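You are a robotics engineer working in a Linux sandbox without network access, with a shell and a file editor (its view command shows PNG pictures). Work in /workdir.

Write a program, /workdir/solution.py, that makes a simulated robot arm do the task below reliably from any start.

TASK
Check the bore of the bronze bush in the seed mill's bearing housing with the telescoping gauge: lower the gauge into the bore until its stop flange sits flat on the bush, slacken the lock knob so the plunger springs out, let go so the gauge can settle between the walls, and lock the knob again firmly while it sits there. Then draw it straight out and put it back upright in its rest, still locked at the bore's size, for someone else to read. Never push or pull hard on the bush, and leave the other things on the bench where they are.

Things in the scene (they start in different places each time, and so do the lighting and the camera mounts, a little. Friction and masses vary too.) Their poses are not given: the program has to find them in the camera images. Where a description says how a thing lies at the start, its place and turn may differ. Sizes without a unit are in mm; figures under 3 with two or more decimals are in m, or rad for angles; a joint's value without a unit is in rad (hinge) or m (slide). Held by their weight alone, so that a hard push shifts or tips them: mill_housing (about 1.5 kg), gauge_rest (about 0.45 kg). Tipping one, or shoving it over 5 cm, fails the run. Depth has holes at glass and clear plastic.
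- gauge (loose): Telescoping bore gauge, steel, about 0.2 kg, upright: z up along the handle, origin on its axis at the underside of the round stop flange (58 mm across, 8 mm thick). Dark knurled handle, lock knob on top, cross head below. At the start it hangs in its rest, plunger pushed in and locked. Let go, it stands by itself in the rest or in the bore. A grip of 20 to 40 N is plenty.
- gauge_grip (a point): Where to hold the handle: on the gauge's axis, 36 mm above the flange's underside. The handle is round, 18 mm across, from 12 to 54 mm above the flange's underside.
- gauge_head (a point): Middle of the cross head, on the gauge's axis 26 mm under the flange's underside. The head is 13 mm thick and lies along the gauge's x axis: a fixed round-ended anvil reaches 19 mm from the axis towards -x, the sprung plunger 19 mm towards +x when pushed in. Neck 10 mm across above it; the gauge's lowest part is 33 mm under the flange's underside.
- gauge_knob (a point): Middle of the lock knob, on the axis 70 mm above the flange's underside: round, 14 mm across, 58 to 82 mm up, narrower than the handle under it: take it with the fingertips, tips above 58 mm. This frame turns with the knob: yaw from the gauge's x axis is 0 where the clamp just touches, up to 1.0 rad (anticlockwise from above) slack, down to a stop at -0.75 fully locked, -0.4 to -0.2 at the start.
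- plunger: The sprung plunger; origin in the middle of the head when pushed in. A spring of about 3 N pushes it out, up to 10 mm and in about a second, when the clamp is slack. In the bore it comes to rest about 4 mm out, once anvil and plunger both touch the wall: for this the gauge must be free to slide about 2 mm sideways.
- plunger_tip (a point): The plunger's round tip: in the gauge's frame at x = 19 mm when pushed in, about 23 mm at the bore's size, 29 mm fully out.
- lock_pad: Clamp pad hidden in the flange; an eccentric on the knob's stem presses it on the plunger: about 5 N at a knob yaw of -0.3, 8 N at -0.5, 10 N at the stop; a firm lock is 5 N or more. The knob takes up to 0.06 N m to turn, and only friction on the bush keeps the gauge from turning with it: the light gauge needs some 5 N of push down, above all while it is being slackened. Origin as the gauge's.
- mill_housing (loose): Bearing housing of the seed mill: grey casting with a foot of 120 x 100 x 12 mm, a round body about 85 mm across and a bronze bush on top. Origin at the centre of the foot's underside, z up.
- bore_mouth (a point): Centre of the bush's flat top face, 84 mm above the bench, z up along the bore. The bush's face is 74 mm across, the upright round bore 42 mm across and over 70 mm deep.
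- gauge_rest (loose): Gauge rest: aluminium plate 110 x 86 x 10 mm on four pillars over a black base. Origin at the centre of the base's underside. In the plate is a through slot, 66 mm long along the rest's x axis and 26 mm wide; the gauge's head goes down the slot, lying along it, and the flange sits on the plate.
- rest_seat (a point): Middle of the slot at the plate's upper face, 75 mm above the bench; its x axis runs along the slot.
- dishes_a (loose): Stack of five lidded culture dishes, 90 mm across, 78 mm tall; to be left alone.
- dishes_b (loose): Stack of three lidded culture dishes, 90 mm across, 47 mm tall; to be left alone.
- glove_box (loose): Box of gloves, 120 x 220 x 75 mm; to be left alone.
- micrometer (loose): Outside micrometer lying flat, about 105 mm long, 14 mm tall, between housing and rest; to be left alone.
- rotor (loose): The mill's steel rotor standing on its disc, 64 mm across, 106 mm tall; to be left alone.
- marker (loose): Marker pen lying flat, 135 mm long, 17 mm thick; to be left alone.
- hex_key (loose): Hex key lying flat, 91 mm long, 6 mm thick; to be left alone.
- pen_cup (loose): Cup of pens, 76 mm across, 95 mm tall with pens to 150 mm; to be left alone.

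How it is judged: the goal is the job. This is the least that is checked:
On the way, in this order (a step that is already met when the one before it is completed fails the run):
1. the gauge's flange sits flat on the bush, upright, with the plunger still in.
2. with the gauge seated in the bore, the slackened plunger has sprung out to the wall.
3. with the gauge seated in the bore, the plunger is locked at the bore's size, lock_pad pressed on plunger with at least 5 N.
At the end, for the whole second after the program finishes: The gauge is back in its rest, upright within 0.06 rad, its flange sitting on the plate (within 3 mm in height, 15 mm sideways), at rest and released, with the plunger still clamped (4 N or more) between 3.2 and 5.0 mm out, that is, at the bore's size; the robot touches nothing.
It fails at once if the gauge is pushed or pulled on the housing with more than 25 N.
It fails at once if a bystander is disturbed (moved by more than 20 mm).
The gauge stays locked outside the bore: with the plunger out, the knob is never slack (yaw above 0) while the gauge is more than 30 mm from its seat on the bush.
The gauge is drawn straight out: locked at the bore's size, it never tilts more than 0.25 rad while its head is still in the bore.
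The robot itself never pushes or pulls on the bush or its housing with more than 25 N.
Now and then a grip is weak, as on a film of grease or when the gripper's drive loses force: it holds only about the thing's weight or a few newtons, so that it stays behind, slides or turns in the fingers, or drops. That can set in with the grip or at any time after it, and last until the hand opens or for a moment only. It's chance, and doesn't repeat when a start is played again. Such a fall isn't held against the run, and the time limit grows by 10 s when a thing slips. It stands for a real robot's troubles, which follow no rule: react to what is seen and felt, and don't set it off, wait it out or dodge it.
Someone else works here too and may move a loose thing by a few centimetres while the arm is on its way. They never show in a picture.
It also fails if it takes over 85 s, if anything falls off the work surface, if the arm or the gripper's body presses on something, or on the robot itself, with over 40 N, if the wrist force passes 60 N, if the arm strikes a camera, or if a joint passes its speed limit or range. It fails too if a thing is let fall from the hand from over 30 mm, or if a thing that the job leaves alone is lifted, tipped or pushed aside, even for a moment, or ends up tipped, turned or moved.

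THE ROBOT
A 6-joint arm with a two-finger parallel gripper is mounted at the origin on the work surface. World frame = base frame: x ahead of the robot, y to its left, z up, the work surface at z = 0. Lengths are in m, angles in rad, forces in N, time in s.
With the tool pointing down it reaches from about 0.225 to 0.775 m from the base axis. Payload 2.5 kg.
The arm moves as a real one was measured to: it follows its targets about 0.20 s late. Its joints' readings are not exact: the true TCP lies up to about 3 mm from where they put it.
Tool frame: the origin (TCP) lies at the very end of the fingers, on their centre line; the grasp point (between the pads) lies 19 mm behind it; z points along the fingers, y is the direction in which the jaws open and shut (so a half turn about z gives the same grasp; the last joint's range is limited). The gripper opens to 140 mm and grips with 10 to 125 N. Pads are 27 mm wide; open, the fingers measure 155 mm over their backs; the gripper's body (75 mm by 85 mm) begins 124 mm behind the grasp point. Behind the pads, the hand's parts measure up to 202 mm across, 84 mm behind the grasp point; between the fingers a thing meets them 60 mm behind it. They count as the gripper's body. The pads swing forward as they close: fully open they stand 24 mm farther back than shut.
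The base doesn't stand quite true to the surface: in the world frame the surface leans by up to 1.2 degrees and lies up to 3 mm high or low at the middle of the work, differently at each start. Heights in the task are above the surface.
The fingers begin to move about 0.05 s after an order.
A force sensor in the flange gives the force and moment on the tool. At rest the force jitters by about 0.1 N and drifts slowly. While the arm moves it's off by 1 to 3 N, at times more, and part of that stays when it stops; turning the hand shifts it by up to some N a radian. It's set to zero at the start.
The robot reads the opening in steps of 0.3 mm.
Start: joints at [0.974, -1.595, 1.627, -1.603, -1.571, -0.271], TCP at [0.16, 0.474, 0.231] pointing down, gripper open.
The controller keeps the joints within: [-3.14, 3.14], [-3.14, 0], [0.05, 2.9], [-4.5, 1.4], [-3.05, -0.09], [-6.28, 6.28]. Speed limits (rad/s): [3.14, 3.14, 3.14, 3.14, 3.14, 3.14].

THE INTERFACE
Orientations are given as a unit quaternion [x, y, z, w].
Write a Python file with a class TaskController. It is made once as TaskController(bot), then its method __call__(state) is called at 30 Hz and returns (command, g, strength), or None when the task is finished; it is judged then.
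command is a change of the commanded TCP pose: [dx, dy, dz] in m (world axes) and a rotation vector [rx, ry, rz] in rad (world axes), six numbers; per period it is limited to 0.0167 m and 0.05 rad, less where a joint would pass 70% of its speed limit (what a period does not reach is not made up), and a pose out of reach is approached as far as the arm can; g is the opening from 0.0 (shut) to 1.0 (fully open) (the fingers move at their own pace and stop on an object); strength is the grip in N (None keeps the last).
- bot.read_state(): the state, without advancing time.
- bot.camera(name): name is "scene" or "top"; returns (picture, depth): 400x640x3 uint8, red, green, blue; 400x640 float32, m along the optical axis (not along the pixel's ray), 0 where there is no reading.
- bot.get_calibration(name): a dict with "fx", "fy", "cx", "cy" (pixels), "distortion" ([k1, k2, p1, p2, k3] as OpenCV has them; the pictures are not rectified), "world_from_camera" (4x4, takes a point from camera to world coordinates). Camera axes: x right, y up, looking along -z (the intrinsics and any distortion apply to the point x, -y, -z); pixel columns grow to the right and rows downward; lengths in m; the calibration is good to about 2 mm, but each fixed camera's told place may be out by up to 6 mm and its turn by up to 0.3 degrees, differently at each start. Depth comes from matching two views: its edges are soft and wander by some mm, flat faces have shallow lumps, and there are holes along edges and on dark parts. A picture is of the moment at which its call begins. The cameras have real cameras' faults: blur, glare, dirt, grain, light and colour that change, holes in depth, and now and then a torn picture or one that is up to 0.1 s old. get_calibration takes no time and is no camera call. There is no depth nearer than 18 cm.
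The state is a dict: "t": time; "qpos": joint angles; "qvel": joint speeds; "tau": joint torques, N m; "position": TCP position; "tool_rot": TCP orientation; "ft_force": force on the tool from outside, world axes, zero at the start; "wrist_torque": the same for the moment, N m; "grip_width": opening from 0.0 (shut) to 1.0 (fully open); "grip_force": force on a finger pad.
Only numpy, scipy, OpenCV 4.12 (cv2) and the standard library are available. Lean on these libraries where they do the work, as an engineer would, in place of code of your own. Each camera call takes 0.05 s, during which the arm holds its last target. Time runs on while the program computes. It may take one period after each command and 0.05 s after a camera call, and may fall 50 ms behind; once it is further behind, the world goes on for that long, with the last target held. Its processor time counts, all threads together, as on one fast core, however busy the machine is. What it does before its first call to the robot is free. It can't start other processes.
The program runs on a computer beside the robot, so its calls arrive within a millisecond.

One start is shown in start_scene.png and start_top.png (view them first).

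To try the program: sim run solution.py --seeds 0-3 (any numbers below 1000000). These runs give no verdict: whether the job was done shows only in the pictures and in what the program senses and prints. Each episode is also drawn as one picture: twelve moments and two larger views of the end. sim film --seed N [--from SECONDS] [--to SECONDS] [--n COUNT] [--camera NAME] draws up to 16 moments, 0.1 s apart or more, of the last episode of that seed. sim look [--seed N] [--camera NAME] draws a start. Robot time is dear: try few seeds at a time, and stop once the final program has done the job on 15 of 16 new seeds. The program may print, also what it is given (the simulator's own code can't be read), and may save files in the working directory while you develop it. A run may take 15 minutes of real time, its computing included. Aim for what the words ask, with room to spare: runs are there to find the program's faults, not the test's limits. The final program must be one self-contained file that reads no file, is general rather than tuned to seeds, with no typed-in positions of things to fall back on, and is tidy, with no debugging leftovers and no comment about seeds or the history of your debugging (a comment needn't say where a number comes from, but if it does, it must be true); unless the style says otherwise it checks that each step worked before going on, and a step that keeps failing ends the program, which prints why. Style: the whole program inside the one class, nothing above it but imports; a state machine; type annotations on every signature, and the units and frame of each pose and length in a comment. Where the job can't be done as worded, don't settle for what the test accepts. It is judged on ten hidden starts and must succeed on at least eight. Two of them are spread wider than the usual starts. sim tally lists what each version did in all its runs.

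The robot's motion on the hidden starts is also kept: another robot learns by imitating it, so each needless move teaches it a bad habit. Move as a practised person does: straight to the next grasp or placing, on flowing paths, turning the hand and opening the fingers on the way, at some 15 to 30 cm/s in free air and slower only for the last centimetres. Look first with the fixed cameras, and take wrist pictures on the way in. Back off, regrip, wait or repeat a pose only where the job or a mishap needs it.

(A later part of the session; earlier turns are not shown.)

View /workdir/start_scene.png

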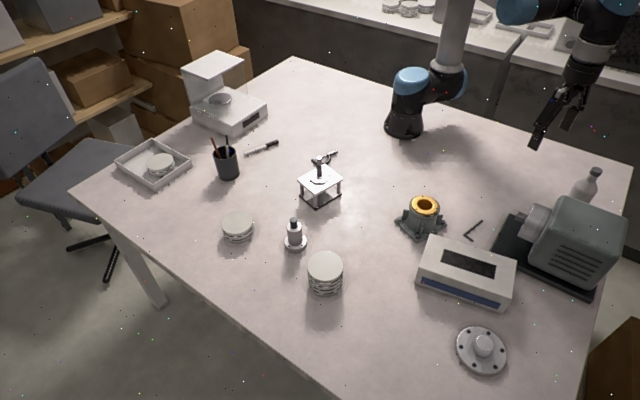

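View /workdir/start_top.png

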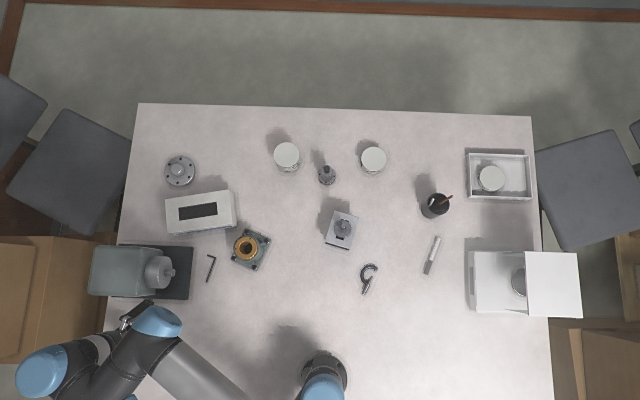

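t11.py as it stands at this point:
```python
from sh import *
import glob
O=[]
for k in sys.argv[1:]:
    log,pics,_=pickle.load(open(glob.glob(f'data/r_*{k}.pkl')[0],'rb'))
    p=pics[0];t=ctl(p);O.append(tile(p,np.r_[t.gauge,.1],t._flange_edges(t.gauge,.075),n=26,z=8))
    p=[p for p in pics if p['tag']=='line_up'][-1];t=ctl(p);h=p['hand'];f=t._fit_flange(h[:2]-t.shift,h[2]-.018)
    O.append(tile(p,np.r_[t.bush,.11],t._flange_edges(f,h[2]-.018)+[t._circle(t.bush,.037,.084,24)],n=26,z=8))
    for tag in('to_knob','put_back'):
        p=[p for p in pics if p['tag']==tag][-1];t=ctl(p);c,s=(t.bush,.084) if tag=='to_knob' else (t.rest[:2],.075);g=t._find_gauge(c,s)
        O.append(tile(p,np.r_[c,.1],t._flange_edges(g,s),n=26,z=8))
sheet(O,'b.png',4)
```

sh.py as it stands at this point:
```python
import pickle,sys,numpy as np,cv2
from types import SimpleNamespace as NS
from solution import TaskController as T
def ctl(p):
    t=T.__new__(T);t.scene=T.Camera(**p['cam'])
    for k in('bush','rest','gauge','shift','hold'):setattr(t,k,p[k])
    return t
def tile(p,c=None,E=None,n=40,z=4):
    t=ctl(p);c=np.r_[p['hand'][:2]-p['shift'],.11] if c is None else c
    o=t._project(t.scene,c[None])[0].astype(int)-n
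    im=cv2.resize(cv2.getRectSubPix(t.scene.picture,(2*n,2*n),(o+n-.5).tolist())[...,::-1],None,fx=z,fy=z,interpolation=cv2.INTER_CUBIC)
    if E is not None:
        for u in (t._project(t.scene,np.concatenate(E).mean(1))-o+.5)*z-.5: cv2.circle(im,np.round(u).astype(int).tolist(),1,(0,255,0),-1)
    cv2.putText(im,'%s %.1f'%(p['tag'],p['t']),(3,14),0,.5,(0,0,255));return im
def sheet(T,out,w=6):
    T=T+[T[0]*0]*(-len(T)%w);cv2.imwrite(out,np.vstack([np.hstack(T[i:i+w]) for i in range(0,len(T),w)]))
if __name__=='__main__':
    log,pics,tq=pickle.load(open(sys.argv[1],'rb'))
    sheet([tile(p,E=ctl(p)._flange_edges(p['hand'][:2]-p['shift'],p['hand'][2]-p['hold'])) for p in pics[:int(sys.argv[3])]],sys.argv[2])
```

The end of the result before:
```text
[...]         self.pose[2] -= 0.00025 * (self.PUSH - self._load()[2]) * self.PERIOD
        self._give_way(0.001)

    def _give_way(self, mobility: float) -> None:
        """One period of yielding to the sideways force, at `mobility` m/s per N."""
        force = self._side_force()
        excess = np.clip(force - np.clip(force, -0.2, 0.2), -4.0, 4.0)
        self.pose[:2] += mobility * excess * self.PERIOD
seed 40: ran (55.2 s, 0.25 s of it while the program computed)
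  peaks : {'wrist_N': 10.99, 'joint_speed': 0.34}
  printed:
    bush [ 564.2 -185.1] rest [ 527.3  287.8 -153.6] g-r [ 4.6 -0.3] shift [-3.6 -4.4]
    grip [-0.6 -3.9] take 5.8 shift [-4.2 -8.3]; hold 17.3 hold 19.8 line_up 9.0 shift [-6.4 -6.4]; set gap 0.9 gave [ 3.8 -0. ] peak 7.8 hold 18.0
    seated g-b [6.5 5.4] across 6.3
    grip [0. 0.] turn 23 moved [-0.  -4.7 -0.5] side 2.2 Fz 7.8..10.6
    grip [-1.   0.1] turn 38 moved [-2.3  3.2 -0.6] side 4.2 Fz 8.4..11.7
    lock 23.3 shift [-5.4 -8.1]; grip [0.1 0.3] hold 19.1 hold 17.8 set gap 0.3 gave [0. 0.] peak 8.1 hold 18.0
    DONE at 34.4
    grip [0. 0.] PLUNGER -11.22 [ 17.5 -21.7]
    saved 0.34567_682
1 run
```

```bash
cd /workdir; python3 t11.py _682 _560 _249; python3 pl.py data/r_0.34567_682.pkl 9 56 a.png
```

View /workdir/b.png

View /workdir/a.png

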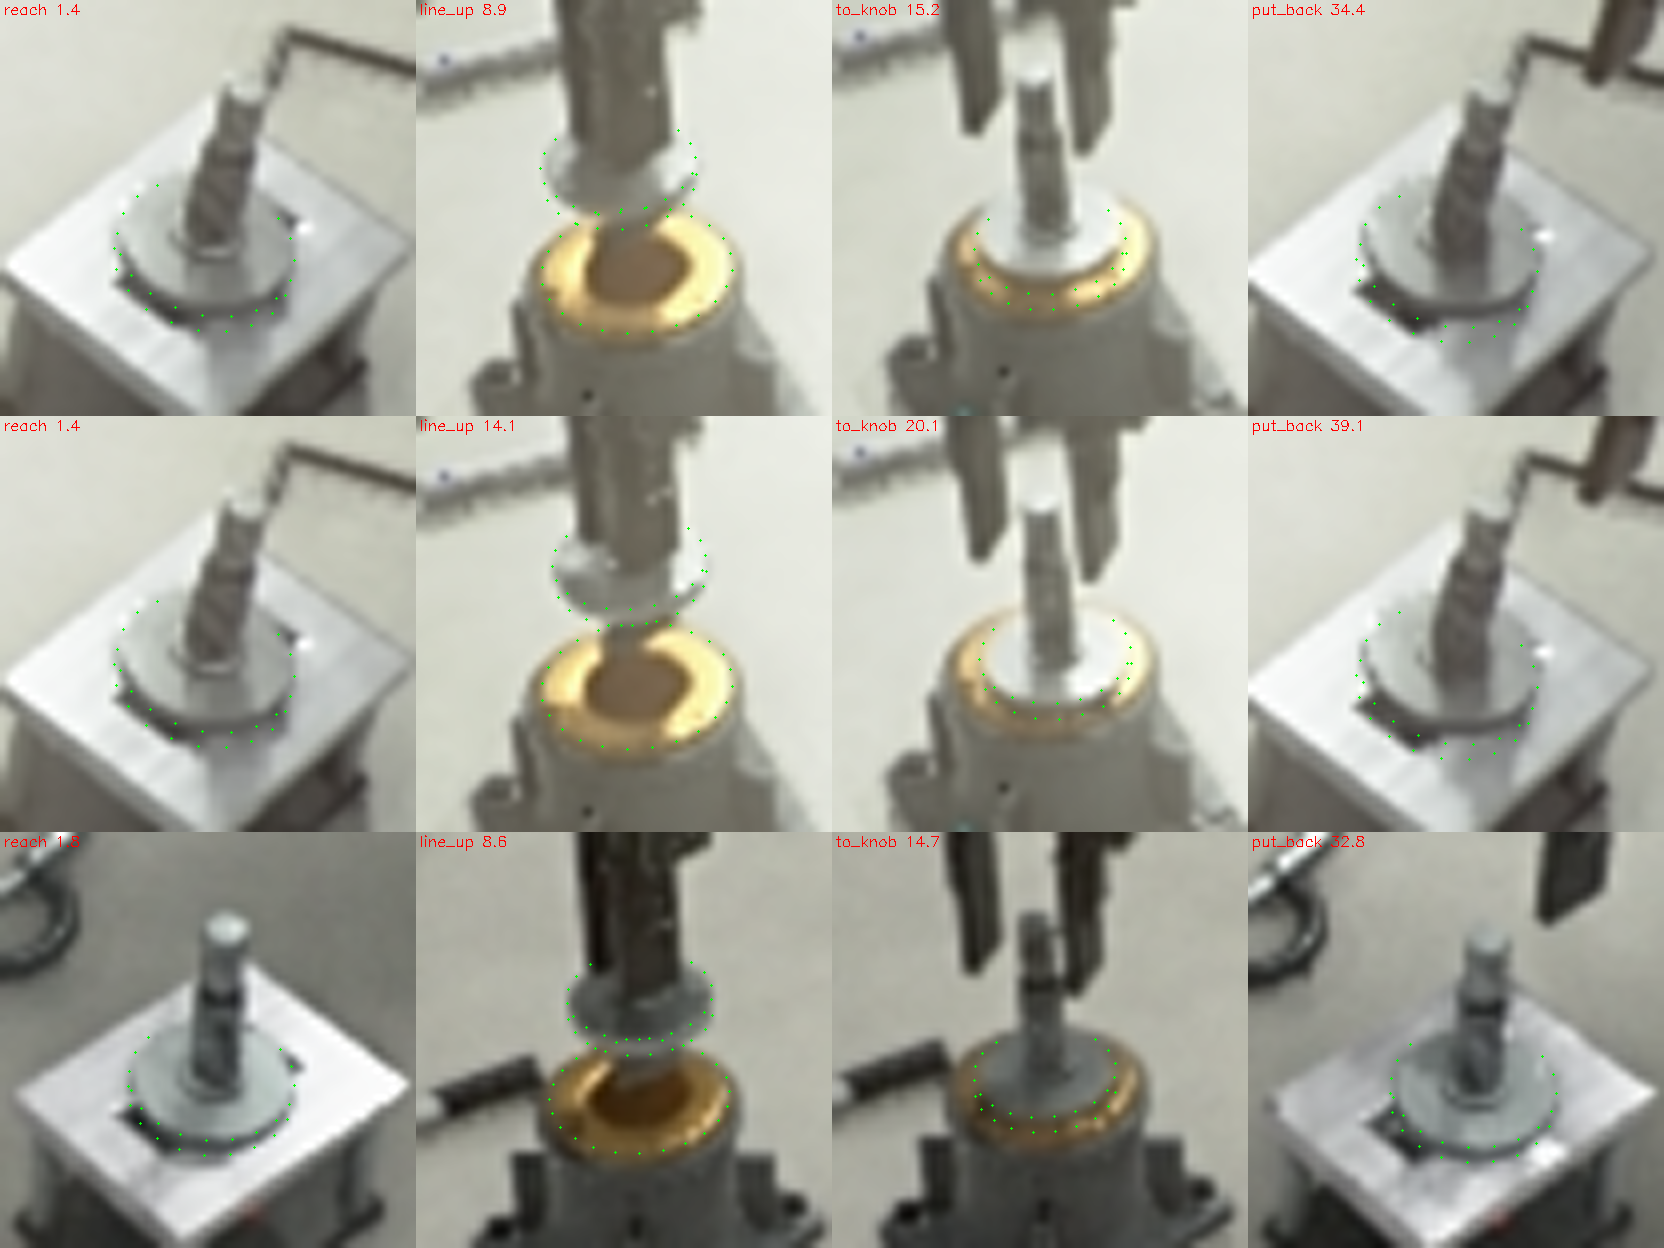

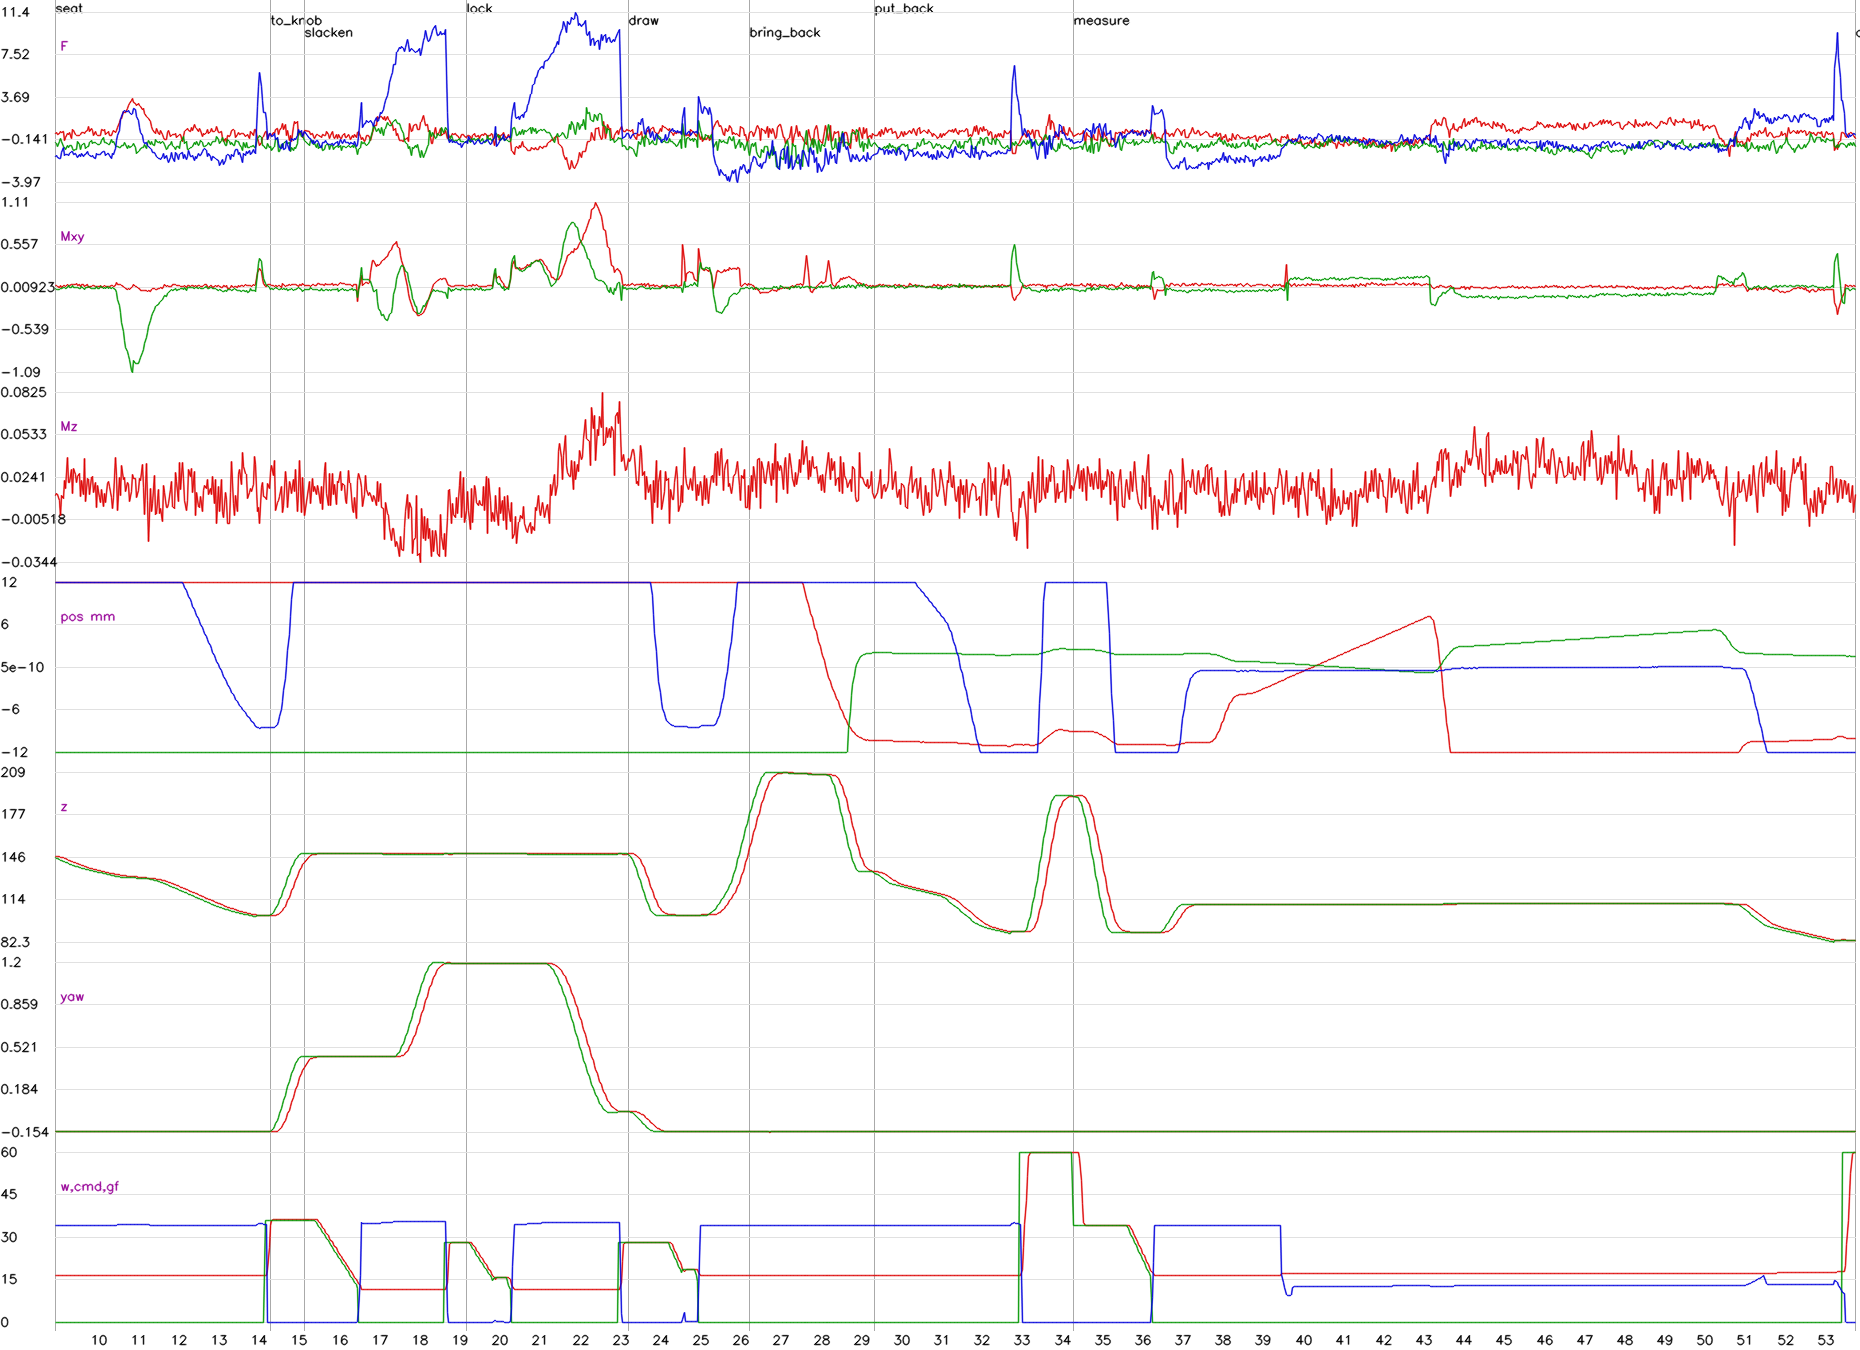

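```bash
cd /workdir; cat > t18.py <<'E'
from sh import *
import glob
np.set_printoptions(precision=1,suppress=True,linewidth=330)
def shine(t,place,s):
    cells,col,rise=t._plan_view(t.scene,place,.12,s+.008);r=np.linalg.norm(cells-place,axis=2);b=col.sum(2)
    return np.median(b[abs(r-.018)<.005])/np.median(b[rise<-.07])
def fit(t,place,s,knob):
    v=t._towards_camera(place);side=v[::-1]*[-1,1]
    for step in(.0015,.0005):
        E=t._flange_edges(place,s)[:1 if s>.08 else 3]
        for r,lo,hi,n in((.009,.012,.054,4),(.007,.058,.082,3)):
            for fl in(place+r*side,place-r*side):E.append(t._line([*fl,s+lo],[*fl,s+hi],n))
        c=t._circle(place,.007,s+.082,8);f=(c.mean(1)[:,:2]-place)@v<0;E+=[c[f]]*knob[0]+[c[~f]]*knob[1]
        place=t._fit_edges(t.scene,E,place,[step,step])
    return place
R={};S=[]
for f in sorted(glob.glob('data/r_*.pkl')):
    log,pics,_=pickle.load(open(f,'rb'))
    if not pics: continue
    R[f[7:14]]=pics[0];K=[p for p in pics if p['tag']=='to_knob']
    if not K or f[-8:-4] in('5995','8617'): continue
    t=ctl(K[0]);u=t._heading(t.rest[2]);a=[l for l in log if l['tag']=='slacken' and l['w']==0][0]['position'];b=[l for l in log if l['tag']=='lock'][-1]['position']
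    S.append((shine(t,t.bush,.084),t,u,min(2,-2-(b-a)[:2]@u*1e3)))
S.sort(key=lambda x:x[0]);R=sorted([(shine(t:=ctl(p),t.rest[:2],.075),t) for p in R.values()],key=lambda x:x[0])
V=((2,1),(2,0),(1,2),(0,2))
print('seat');print(np.array([[s*10]+[(fit(t,t.bush,.084,k)-t.bush)@u*1e3-x for k in V] for s,t,u,x in S]).T)
print('rest');print(np.array([[s*10]+[(fit(t,t.rest[:2],.075,k)-t.rest[:2])@t._towards_camera(t.rest[:2])*1e3 for k in V] for s,t in R]).T)
E
python3 t18.py
```

```text
seat
[[ 3.7  4.   4.   4.1  4.2  4.5  4.6  5.   5.   5.2  5.3  5.3  5.4  5.5  5.6  5.6  5.8  5.8  5.9  5.9  6.   6.   6.   6.   6.4  7.   7.1  7.4  7.6  7.6  8.8  8.9  9.7 10.  10.1 10.1 10.1 10.1 10.3 10.6 11.3 11.5 11.6 11.9 12.  13.7]
 [ 3.3  0.2  2.3  1.7  1.1 -0.5  1.8  1.3  1.3  0.9  0.5  1.6  1.1  2.6  1.   0.   1.7  0.3  0.5 -0.1  2.1  0.4  1.3  1.3  1.8  0.9  1.   1.   1.2  0.8  0.9  0.6  0.6  1.   0.7  1.   4.5  1.2  4.8  1.6 -1.1  1.5  0.9 -0.6  0.7 -0.1]
 [ 2.9  0.5  2.3  1.7  1.1 -0.5  1.6  1.7  1.3  0.7 -1.   1.1  1.3  2.6  1.1 -0.1  1.7  0.4  0.7  0.1  2.1  0.8  1.2  1.2  1.9  0.8  0.9  0.8  1.2  0.8  1.   0.3  0.4  1.2  0.4  1.3  5.1  0.4  4.7  1.2 -0.8  1.1  0.3 -1.6  0.6 -0.6]
 [ 3.4 -0.2  2.7  2.   1.5 -5.9  1.8  1.2  1.4  0.5  0.6  1.7  0.5  2.6  0.4  0.5  1.6 -0.1  0.1 -0.2  2.1  0.3  0.4  0.4  1.6  0.9  1.   1.   1.2  0.5  0.9  0.8  0.6  0.9  0.8  1.   4.3  1.9 -1.3  1.9 -1.4  1.8  1.4 -0.1  0.6  0.3]
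 [ 3.3 -0.   2.8  2.2  1.5 -5.8  1.8 -6.1  1.4  0.3  0.7  1.9 -1.3  2.6  0.  -5.5 -1.  -0.3 -0.3 -0.2 -0.4  0.2 -0.2 -0.2  1.5  0.8  0.9  0.8  1.2 -0.2  0.9  0.8 -0.   0.8  0.2  1.   4.1  1.9 -1.3  1.9 -1.6  1.8  1.4 -0.   0.4  0.5]]
rest
[[ 4.   4.3  4.6  4.6  4.7  4.9  5.1  5.2  5.3  5.4  5.6  5.6  5.7  5.7  5.8  5.8  6.1  6.1  6.2  6.3  6.9  6.9  7.   7.3  7.5  7.9  8.   8.   8.4  8.5  8.6  8.8  9.1  9.6 10.5 10.9 12.5 13.4 15.1 15.6 16.3]
 [ 1.8  0.8  1.7  2.2 -3.5  2.1 -1.5  3.2  3.8  3.2  2.8  4.2  2.2  3.   0.2  0.6 -0.5  3.3  1.9 -1.6  4.4 -3.3 -1.9  0.4  0.4  6.3  6.6 -0.6 -2.5  3.3  5.8  4.1  2.6  1.1  1.4 -2.8  1.9 -0.5 -2.5  3.5 -0.8]
 [ 2.   1.6  1.7  1.8 -3.4  2.  -1.4  3.4  4.   3.3  2.9  4.3  2.5  3.  -0.9  0.7 -0.5  3.3  1.8 -1.6  3.5 -3.5 -2.1  0.4  0.3  6.4  6.7 -0.7 -2.6  3.4  5.7  4.5  2.6  1.1  1.6 -3.1  2.  -0.8 -2.6  3.1 -1. ]
 [ 5.  -1.8  1.4 -2.2 -3.8  2.1  3.5  3.2  3.8  3.2  2.8  4.2  2.3  3.2 -0.4  0.4 -1.4  3.5  1.9 -1.6  5.5  1.8 -1.9  0.5  0.3  2.8  6.5 -0.4 -2.5  3.3  5.7  6.1  2.6  1.1  1.4 -2.4  1.9 -0.1 -2.4  4.  -0.3]
 [ 5.5 -3.2 -3.2 -4.2 -4.4  2.   4.  -1.5  4.   3.1  2.8  4.3 -4.1  3.5 -0.4 -0.2 -1.5  3.8  1.9 -1.6  5.5 -3.6 -2.1  0.6  0.1  2.9  6.3 -0.6 -2.5  3.3  5.7  0.4  2.6  1.1  1.4 -2.4  1.9  2.7 -2.4  4.2 -0.1]]
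```

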